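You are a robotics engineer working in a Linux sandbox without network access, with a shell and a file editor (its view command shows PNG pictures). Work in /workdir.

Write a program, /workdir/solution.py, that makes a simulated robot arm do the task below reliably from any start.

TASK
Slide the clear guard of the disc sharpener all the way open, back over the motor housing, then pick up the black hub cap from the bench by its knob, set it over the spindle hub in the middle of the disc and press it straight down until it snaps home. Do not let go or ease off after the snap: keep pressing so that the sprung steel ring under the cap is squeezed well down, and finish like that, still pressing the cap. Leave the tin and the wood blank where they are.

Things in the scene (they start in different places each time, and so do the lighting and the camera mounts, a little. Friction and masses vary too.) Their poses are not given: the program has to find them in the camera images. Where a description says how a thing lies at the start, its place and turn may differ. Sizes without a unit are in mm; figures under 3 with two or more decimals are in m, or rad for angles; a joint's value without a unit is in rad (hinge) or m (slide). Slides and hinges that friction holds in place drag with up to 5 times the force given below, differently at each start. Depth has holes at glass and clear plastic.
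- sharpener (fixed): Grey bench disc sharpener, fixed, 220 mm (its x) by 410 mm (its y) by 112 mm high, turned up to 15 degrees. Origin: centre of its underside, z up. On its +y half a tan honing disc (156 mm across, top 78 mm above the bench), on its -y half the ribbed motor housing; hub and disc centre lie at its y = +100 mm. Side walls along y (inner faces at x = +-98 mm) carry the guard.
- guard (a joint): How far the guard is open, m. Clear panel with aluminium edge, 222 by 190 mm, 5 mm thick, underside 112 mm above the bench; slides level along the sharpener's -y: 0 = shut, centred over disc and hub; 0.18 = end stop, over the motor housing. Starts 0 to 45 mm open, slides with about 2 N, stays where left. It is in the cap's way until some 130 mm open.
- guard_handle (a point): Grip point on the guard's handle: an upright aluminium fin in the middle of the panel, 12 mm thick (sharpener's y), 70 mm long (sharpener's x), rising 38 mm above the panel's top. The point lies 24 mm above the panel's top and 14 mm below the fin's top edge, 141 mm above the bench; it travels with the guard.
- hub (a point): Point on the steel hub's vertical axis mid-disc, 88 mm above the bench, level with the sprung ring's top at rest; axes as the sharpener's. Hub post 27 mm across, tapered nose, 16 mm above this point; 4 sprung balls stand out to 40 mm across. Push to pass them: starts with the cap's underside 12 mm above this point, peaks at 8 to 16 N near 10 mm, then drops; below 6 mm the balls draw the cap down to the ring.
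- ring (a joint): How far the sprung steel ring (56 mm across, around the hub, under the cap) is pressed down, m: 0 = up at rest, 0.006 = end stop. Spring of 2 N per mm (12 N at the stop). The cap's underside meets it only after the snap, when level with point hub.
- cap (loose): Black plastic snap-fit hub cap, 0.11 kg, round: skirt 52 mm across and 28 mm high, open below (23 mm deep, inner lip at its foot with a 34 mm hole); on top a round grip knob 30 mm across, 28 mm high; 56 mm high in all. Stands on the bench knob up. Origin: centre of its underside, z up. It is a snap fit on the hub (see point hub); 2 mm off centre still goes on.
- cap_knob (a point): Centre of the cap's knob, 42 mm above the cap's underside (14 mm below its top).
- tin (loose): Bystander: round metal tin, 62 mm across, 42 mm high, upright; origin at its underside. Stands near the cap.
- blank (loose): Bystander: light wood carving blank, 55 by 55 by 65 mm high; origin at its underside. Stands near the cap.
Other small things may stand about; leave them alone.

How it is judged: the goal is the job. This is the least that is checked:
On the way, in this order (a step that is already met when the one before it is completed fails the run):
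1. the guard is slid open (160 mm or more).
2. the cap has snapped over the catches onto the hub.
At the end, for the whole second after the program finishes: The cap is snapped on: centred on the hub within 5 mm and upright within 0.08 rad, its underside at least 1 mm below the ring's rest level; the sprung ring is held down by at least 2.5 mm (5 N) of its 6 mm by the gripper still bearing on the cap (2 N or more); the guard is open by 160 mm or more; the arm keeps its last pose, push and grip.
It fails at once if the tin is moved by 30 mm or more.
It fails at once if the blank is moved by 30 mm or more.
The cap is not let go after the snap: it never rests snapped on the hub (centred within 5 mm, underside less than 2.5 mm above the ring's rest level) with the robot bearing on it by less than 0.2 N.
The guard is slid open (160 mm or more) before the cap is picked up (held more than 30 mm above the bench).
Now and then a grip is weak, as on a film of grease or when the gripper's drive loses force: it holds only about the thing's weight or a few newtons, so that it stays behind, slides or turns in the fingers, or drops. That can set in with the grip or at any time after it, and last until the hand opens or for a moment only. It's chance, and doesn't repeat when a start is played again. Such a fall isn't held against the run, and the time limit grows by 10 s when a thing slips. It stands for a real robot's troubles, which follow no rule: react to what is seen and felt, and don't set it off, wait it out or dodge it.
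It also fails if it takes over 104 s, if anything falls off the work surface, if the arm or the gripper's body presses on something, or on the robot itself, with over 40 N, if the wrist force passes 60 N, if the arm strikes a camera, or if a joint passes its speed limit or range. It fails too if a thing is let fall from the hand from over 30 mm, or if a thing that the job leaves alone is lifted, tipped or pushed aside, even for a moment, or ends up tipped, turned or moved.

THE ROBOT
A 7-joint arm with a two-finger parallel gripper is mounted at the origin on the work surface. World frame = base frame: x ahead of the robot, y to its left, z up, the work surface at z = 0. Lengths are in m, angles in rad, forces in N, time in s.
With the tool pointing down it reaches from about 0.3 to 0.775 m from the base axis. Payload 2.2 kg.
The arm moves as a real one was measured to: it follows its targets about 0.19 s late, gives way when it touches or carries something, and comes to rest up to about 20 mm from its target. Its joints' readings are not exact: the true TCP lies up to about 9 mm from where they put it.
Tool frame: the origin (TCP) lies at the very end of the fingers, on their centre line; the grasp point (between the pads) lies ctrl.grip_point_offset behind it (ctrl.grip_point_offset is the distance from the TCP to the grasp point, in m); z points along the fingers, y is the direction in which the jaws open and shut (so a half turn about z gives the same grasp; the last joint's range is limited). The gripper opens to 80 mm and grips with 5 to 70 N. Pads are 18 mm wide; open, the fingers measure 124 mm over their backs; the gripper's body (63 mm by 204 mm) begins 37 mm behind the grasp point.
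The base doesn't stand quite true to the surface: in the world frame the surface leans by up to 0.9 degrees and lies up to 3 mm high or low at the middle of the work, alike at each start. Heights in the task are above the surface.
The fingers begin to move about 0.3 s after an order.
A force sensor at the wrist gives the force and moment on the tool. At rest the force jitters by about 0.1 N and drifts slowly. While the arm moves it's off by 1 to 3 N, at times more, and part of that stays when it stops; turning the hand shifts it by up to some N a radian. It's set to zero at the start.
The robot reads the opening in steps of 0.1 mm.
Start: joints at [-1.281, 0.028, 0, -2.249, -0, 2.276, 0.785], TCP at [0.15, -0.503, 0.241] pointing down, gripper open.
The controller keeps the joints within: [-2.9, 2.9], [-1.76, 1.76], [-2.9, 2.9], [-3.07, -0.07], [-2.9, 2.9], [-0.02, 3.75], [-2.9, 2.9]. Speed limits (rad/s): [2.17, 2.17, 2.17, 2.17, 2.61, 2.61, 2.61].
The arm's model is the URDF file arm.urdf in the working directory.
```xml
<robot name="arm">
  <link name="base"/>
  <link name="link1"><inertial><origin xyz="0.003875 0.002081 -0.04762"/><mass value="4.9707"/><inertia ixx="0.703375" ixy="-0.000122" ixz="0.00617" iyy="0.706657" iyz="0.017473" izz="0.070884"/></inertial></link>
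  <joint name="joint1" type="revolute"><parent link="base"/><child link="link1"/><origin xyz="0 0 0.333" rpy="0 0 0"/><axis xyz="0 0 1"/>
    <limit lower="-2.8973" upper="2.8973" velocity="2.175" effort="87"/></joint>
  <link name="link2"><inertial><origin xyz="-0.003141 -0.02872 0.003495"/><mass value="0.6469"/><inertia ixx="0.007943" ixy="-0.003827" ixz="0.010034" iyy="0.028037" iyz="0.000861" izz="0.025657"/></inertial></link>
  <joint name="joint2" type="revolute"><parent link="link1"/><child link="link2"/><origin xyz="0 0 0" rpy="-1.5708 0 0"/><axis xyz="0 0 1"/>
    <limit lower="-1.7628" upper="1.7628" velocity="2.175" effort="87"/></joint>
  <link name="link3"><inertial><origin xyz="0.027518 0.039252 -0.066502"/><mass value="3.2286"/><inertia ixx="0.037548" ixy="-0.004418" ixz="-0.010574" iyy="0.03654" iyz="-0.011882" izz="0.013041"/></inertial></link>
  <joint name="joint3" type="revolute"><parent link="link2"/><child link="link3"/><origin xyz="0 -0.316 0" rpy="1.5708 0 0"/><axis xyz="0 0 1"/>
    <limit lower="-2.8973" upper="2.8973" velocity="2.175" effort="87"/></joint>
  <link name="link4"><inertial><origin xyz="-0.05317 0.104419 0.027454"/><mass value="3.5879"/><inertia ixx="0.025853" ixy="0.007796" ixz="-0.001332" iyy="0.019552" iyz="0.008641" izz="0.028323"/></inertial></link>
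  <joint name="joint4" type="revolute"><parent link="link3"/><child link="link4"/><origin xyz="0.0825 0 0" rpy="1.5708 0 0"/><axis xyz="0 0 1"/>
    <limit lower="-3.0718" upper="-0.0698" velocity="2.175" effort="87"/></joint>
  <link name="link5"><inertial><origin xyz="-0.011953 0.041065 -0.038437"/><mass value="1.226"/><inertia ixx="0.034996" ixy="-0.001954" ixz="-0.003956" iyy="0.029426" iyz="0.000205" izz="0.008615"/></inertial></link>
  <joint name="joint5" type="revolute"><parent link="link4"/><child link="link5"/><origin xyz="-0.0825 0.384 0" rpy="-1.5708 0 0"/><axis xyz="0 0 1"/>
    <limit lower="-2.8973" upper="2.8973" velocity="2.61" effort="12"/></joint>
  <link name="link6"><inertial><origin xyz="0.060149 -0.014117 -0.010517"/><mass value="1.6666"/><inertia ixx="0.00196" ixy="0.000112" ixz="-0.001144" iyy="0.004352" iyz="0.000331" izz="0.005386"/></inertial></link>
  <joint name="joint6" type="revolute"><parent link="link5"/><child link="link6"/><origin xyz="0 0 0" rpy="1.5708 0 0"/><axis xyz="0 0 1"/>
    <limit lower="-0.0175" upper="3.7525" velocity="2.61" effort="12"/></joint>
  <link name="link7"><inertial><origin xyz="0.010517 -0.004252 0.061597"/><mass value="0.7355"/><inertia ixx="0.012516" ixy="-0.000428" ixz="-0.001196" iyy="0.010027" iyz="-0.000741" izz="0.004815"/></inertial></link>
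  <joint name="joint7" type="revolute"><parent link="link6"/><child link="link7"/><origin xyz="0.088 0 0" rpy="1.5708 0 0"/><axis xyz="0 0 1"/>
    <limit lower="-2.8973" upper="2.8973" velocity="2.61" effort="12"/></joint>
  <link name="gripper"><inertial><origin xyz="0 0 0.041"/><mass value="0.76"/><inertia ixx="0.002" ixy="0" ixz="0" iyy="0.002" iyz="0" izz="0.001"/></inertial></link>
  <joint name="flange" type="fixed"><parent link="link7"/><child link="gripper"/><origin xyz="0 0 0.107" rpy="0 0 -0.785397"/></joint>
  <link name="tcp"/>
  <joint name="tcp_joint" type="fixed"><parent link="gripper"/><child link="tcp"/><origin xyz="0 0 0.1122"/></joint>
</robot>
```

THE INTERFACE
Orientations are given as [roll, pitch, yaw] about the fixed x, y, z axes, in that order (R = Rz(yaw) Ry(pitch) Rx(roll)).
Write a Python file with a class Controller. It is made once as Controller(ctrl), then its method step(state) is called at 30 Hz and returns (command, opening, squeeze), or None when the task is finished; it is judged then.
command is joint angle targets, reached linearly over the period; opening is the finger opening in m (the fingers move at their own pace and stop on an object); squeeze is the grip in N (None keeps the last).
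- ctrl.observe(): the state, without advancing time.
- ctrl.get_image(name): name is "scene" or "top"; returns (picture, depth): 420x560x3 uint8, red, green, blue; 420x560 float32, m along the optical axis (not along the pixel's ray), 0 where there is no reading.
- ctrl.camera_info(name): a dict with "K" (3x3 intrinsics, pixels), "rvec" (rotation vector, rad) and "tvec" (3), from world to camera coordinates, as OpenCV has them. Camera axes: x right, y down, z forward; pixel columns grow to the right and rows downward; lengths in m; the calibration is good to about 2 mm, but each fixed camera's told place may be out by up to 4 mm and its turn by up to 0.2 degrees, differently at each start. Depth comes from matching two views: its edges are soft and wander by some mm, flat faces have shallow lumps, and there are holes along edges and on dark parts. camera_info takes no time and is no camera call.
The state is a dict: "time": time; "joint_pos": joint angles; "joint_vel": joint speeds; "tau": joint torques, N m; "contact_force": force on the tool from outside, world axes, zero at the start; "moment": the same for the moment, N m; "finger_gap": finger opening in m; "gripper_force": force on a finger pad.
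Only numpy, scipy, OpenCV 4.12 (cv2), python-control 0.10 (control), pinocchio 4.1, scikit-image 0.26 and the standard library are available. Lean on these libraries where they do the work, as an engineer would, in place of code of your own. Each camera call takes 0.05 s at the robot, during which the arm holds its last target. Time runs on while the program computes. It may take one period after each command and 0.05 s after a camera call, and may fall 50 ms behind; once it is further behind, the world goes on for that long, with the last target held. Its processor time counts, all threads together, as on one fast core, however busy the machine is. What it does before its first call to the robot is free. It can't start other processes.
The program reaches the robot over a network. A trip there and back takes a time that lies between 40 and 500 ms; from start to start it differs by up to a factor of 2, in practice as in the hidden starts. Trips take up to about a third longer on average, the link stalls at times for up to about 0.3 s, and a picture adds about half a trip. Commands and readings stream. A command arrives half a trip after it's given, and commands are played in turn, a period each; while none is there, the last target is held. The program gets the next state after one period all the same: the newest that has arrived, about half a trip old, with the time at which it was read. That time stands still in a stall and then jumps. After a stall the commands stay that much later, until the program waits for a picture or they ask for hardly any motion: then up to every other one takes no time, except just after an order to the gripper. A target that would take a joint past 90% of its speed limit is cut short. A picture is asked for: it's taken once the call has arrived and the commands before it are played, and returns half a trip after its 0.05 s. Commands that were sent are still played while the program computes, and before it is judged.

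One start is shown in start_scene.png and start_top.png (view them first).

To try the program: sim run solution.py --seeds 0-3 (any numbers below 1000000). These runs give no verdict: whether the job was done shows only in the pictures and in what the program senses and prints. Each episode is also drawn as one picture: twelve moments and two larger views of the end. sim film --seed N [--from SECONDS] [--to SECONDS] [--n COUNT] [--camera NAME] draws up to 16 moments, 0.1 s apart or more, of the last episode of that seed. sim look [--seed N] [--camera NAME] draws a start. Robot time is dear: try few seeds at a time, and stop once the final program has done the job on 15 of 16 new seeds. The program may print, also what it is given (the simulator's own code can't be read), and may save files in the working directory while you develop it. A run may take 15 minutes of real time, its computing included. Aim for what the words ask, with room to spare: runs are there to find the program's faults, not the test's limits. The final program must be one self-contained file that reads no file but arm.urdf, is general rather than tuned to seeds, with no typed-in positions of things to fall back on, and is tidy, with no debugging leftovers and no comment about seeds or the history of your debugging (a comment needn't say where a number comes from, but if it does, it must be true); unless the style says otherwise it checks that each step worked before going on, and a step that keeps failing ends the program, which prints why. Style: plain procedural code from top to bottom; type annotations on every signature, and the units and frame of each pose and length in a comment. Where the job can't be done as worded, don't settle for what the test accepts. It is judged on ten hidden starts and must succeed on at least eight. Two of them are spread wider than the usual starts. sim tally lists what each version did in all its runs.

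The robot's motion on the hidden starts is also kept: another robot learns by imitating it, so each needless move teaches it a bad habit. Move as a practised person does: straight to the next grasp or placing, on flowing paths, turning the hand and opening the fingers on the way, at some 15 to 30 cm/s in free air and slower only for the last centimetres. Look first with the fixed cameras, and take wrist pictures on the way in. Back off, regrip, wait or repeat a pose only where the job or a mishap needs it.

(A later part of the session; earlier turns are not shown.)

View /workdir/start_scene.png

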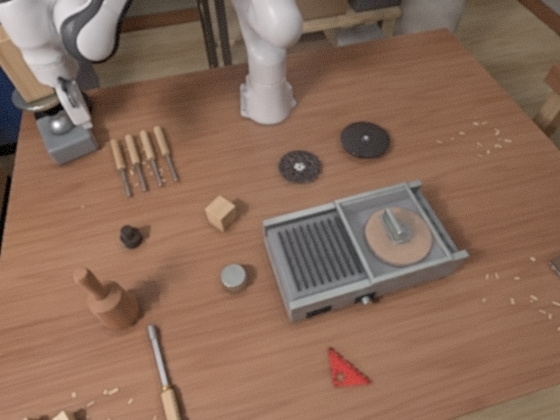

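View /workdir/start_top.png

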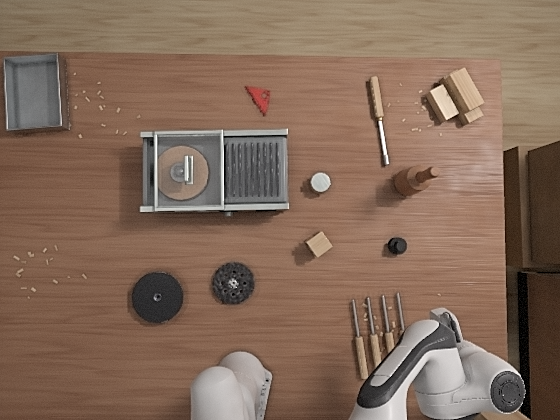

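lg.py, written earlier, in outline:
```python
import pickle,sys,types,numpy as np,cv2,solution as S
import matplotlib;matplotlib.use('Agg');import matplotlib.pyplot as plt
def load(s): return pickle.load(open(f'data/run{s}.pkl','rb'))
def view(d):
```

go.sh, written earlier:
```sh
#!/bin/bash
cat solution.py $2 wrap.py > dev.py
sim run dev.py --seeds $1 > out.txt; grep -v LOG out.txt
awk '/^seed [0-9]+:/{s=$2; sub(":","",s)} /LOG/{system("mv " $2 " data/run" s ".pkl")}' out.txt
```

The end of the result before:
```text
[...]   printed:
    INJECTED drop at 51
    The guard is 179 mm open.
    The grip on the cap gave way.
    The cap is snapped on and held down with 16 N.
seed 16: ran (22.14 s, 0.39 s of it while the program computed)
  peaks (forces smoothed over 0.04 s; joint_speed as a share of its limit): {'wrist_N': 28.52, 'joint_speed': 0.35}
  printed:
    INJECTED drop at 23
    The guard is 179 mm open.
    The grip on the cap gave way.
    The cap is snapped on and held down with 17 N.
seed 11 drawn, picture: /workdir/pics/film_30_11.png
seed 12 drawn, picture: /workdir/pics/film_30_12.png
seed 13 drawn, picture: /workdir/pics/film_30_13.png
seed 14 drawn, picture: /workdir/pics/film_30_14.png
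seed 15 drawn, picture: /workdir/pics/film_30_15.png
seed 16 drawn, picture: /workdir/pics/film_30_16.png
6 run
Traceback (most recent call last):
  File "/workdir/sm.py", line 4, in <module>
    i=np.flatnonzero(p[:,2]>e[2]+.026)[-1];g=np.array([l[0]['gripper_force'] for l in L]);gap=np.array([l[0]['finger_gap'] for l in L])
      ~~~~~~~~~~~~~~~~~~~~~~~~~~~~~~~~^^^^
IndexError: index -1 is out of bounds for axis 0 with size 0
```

```bash
cd /workdir; cat > cl2.py <<'E'
from lg import *
rows=[]
for s in sys.argv[1:]:
    L,pics=load(s);r=[]
    for d in (pics[5:8]+[pics[-1]]*3)[:3]:
        r.append(cv2.resize(d['img'][0][110:360,110:510],None,fx=1.5,fy=1.5,interpolation=cv2.INTER_CUBIC)[...,::-1])
    rows.append(np.hstack(r))
cv2.imwrite('pics/h.png',np.vstack(rows))
E
python3 cl2.py 11 12 14 15 16; for s in 11 12 13 14 15 16; do cp data/run$s.pkl data/rund$s.pkl; done
```

View /workdir/pics/h.png

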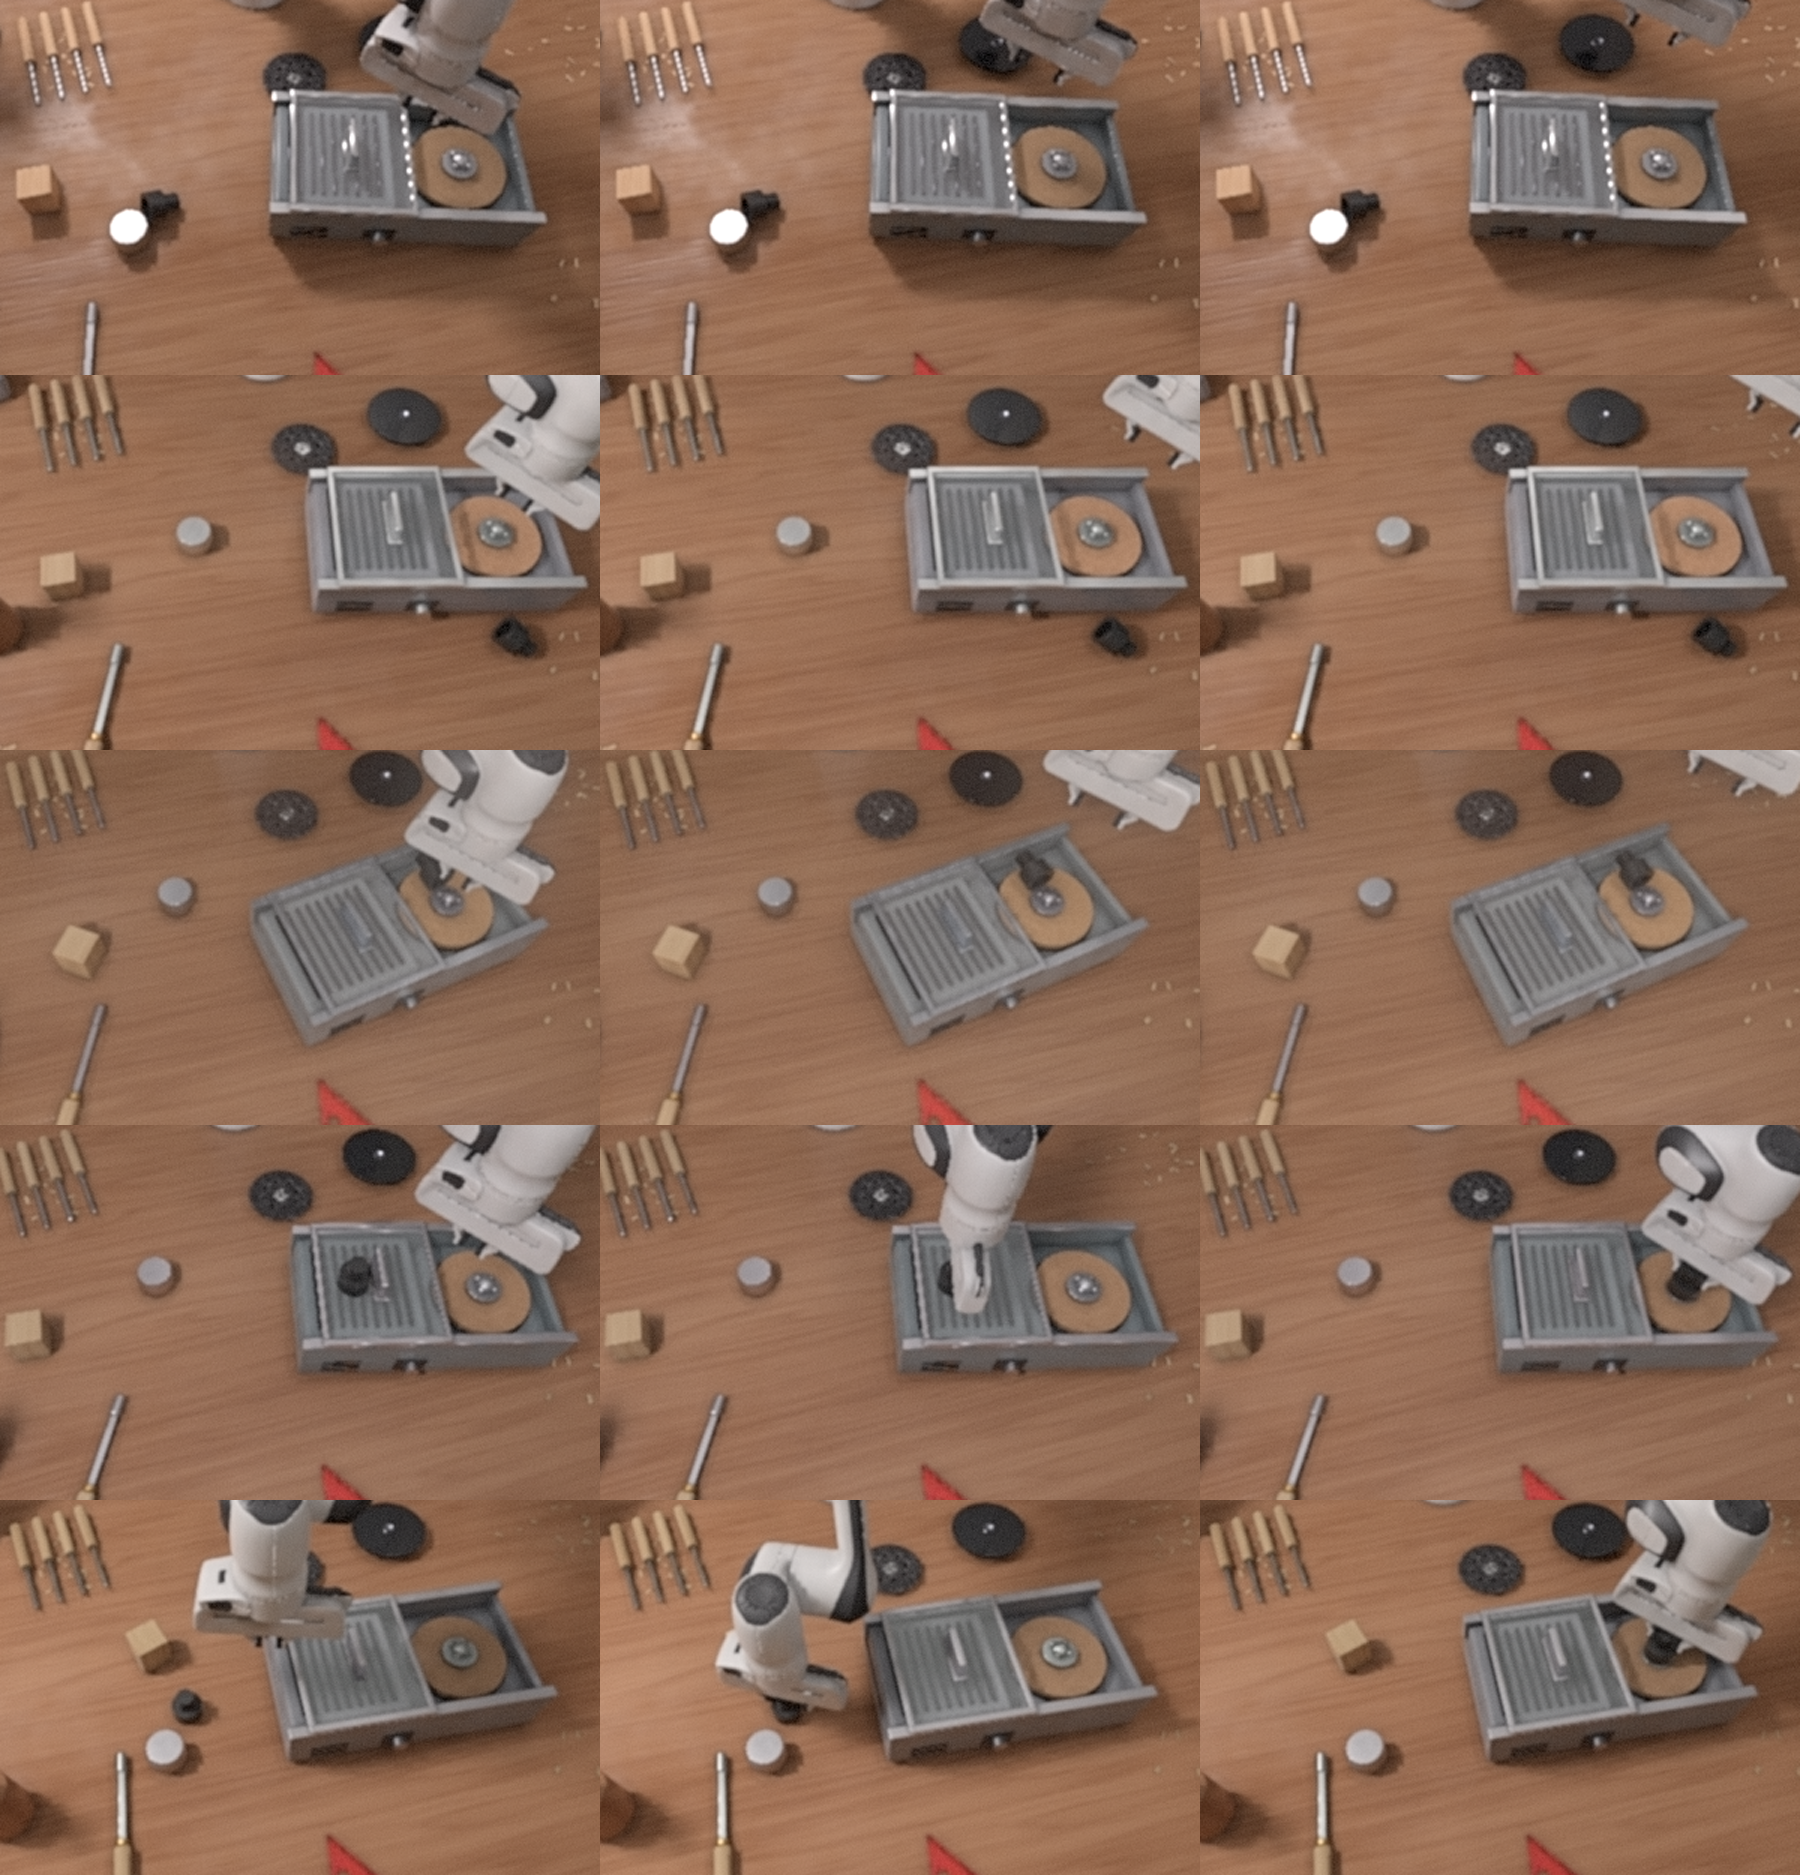

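```bash
cd /workdir; cat > inj_aim.py <<'E'

_cp=carry_and_press; _n=[0]
def carry_and_press(robot,picked,legs,seat):
    if not _n[0]:
        a=np.random.default_rng().uniform(0,6.28); seat[:2]+=.009*np.array([np.cos(a),np.sin(a)]); print('INJECTED 9 mm mis-aim',a)
    _n[0]+=1
    return (yield from _cp(robot,picked,legs,seat))
E
cat > sm.py <<'E'
from lg import *
for s in sys.argv[1:]:
    L,pics=load(s);p=np.array([S.read_pose(l[0]) for l in L]);F=np.array([l[0]['contact_force'] for l in L]);e=S.read_pose(pics[-1]['st'])
    g=np.array([l[0]['gripper_force'] for l in L]);gap=np.array([l[0]['finger_gap'] for l in L]);t=np.array([l[0]['time'] for l in L]);o=np.array([l[2] for l in L])
    w=(g<38)&(o==0)&(abs(np.gradient(gap))<.0004)&(gap<.034)&(gap>.005)
    weak=['t%.1f-%.1f gap%.0f F%.0f..%.0f z%.0f'%(t[k][0],t[k][-1],gap[k][0]*1e3,g[k].min(),g[k][-1],p[k][0,2]*1e3) for (k,) in S.ndimage.find_objects(S.ndimage.label(w)[0]) if np.ptp(t[k])>.05]
    if e[2]>.2: print(s,'FAILED',weak);continue
    i=np.flatnonzero(p[:,2]>e[2]+.026)[-1]
    r,v=view(pics[-1]);r.sightings=[(np.zeros(2),np.array([0,0,v.bench@[*e[:2],1]-.009]))];S.sight_hand(r);c=S.find_held_cap(v,e[:3]+r.sightings[-1][1])
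    print(s,'pulled',(e-p[i])[:2]*1e3,'tilt',(e[3:5]-[np.pi,0])*1e3,'F',pics[-1]['st']['contact_force'],'cap h',None if c is None else round((c[2]-S.above(v,c[:2],0.)[2])*1e3,1),'open-pad %.1f'%g[gap>.045].max(),'n',len(pics),weak)
E
./go.sh 17-19 inj_aim.py; python3 sm.py 17 18 19; python3 lg.py 17 18 19; ./go.sh 20-31 | grep -v drawn; python3 sm.py $(seq 20 31)
```

View /workdir/pics/p.png

```text
seed 17: ran (23.44 s, 0.42 s of it while the program computed)
  peaks (forces smoothed over 0.04 s; joint_speed as a share of its limit): {'wrist_N': 22.83, 'joint_speed': 0.36}
  printed:
    The guard is 181 mm open.
    INJECTED 9 mm mis-aim 2.2939810353337844
    The grip on the cap gave way.
    The cap is snapped on and held down with 16 N.
seed 18: ran (23.11 s, 0.17 s of it while the program computed)
  peaks (forces smoothed over 0.04 s; joint_speed as a share of its limit): {'wrist_N': 26.02, 'joint_speed': 0.38}
  printed:
    The guard is 181 mm open.
    INJECTED 9 mm mis-aim 4.510390572350689
    The cap has not snapped on.
    The cap is snapped on and held down with 14 N.
seed 19: ran (22.84 s, 0.14 s of it while the program computed)
  peaks (forces smoothed over 0.04 s; joint_speed as a share of its limit): {'wrist_N': 25.5, 'joint_speed': 0.37}
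  printed:
    The guard is 180 mm open.
    INJECTED 9 mm mis-aim 0.6570141795714481
    The cap has not snapped on.
    The cap is snapped on and held down with 15 N.
seed 17 drawn, picture: /workdir/pics/film_33_17.png
seed 18 drawn, picture: /workdir/pics/film_33_18.png
seed 19 drawn, picture: /workdir/pics/film_33_19.png
3 run
17 pulled [-0.6 -0.3] tilt [-4.  -2.8] F [-2.5 -1.2 15.7] cap h 81.3 open-pad 0.0 n 9 ['t10.7-11.3 gap29 F7..7 z40']
18 pulled [-0.5  0.3] tilt [-3.7 -0.9] F [-1.1 -1.3 13.6] cap h 80.8 open-pad 0.0 n 7 []
19 pulled [-0.2 -0.3] tilt [-3.5 -1.1] F [-2.1 -1.3 15.5] cap h 83.9 open-pad 0.0 n 7 []
seed 20: ran (17.63 s, 0.29 s of it while the program computed)
  peaks (forces smoothed over 0.04 s; joint_speed as a share of its limit): {'wrist_N': 19.21, 'joint_speed': 0.39}
  printed:
    The guard is 180 mm open.
    The cap is snapped on and held down with 16 N.
seed 21: ran (18.52 s, 0.11 s of it while the program computed)
  peaks (forces smoothed over 0.04 s; joint_speed as a share of its limit): {'wrist_N': 24.55, 'joint_speed': 0.36}
  printed:
    The guard is 180 mm open.
    The cap is snapped on and held down with 15 N.
seed 22: ran (17.75 s, 0.1 s of it while the program computed)
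  peaks (forces smoothed over 0.04 s; joint_speed as a share of its limit): {'wrist_N': 27.14, 'joint_speed': 0.34}
  printed:
    The guard is 180 mm open.
    The cap is snapped on and held down with 16 N.
seed 23: ran (17.52 s, 0.19 s of it while the program computed)
  peaks (forces smoothed over 0.04 s; joint_speed as a share of its limit): {'wrist_N': 28.39, 'joint_speed': 0.35}
  printed:
    The guard is 180 mm open.
    The cap is snapped on and held down with 16 N.
seed 24: ran (19.83 s, 0.14 s of it while the program computed)
  peaks (forces smoothed over 0.04 s; joint_speed as a share of its limit): {'wrist_N': 27.38, 'joint_speed': 0.35}
  printed:
    The guard is 180 mm open.
    The cap is snapped on and held down with 16 N.
seed 25: ran (17.28 s, 0.08 s of it while the program computed)
  peaks (forces smoothed over 0.04 s; joint_speed as a share of its limit): {'wrist_N': 26.72, 'joint_speed': 0.34}
  printed:
    The guard is 179 mm open.
    The cap is snapped on and held down with 16 N.
seed 26: ran (19.19 s, 0.27 s of it while the program computed)
  peaks (forces smoothed over 0.04 s; joint_speed as a share of its limit): {'wrist_N': 27.78, 'joint_speed': 0.34}
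  printed:
    The guard is 181 mm open.
    The cap is snapped on and held down with 17 N.
seed 27: ran (18.05 s, 0.12 s of it while the program computed)
  peaks (forces smoothed over 0.04 s; joint_speed as a share of its limit): {'wrist_N': 29.03, 'joint_speed': 0.32}
  printed:
    The guard is 181 mm open.
    The cap is snapped on and held down with 17 N.
seed 28: ran (26.27 s, 0.53 s of it while the program computed)
  peaks (forces smoothed over 0.04 s; joint_speed as a share of its limit): {'wrist_N': 29.49, 'joint_speed': 0.4}
  printed:
    The guard is 182 mm open.
    The grip on the cap gave way.
    The cap is snapped on and held down with 17 N.
seed 29: ran (18.6 s, 0.06 s of it while the program computed)
  peaks (forces smoothed over 0.04 s; joint_speed as a share of its limit): {'wrist_N': 24.32, 'joint_speed': 0.35}
  printed:
    The guard is 182 mm open.
    The cap is snapped on and held down with 15 N.
seed 30: ran (18.03 s, 0.13 s of it while the program computed)
  peaks (forces smoothed over 0.04 s; joint_speed as a share of its limit): {'wrist_N': 25.87, 'joint_speed': 0.34}
  printed:
    The guard is 180 mm open.
    The cap is snapped on and held down with 16 N.
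seed 31: ran (18.67 s, 0.14 s of it while the program computed)
  peaks (forces smoothed over 0.04 s; joint_speed as a share of its limit): {'wrist_N': 20.44, 'joint_speed': 0.38}
  printed:
    The guard is 181 mm open.
    The cap is snapped on and held down with 16 N.
12 run
20 pulled [1.1 0. ] tilt [ 1.8 -2.1] F [-2.3 -1.4 16.4] cap h 81.1 open-pad 0.0 n 6 []
21 pulled [ 0.7 -1.8] tilt [-2.6 -2.6] F [-1.6 -0.9 15.3] cap h 80.9 open-pad 0.0 n 6 []
22 pulled [ 1.9 -1.7] tilt [ 1.1 -2.5] F [-1.2 -1.5 16.3] cap h 82.4 open-pad 0.0 n 6 []
23 pulled [0.7 0.6] tilt [ 0.2 -3.9] F [-2.8  0.4 15.9] cap h 81.7 open-pad 0.0 n 6 []
24 pulled [0.7 0.3] tilt [ 1.4 -1.6] F [-1.1 -0.6 16.4] cap h 81.3 open-pad 0.0 n 6 []
25 pulled [0.7 0.3] tilt [-0.  -1.2] F [-1.6 -0.3 16.5] cap h 82.2 open-pad 0.0 n 6 []
26 pulled [ 2.1 -1.9] tilt [ 2.2 -4.1] F [-1.5 -1.4 17.1] cap h 82.5 open-pad 1.0 n 6 ['t13.2-13.3 gap29 F11..11 z135']
27 pulled [ 0.1 -1.5] tilt [-1.8 -2.5] F [-2.5 -0.4 16.8] cap h 81.7 open-pad 0.0 n 6 []
28 pulled [ 1.  -0.6] tilt [ 0.2 -5.4] F [-1.8 -1.4 16.6] cap h 83.4 open-pad 0.0 n 9 ['t12.3-13.4 gap29 F35..35 z33']
29 pulled [1.5 0.6] tilt [ 2.2 -2.2] F [-1.3  0.4 15.4] cap h 82.6 open-pad 0.0 n 6 []
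30 pulled [2.  0.5] tilt [ 3.7 -2.6] F [-0.6 -0.3 15.6] cap h 81.6 open-pad 0.0 n 6 []
31 pulled [ 0.9 -1.7] tilt [-0.1 -2.2] F [-2.2 -1.3 15.9] cap h 82.7 open-pad 0.0 n 6 []
```

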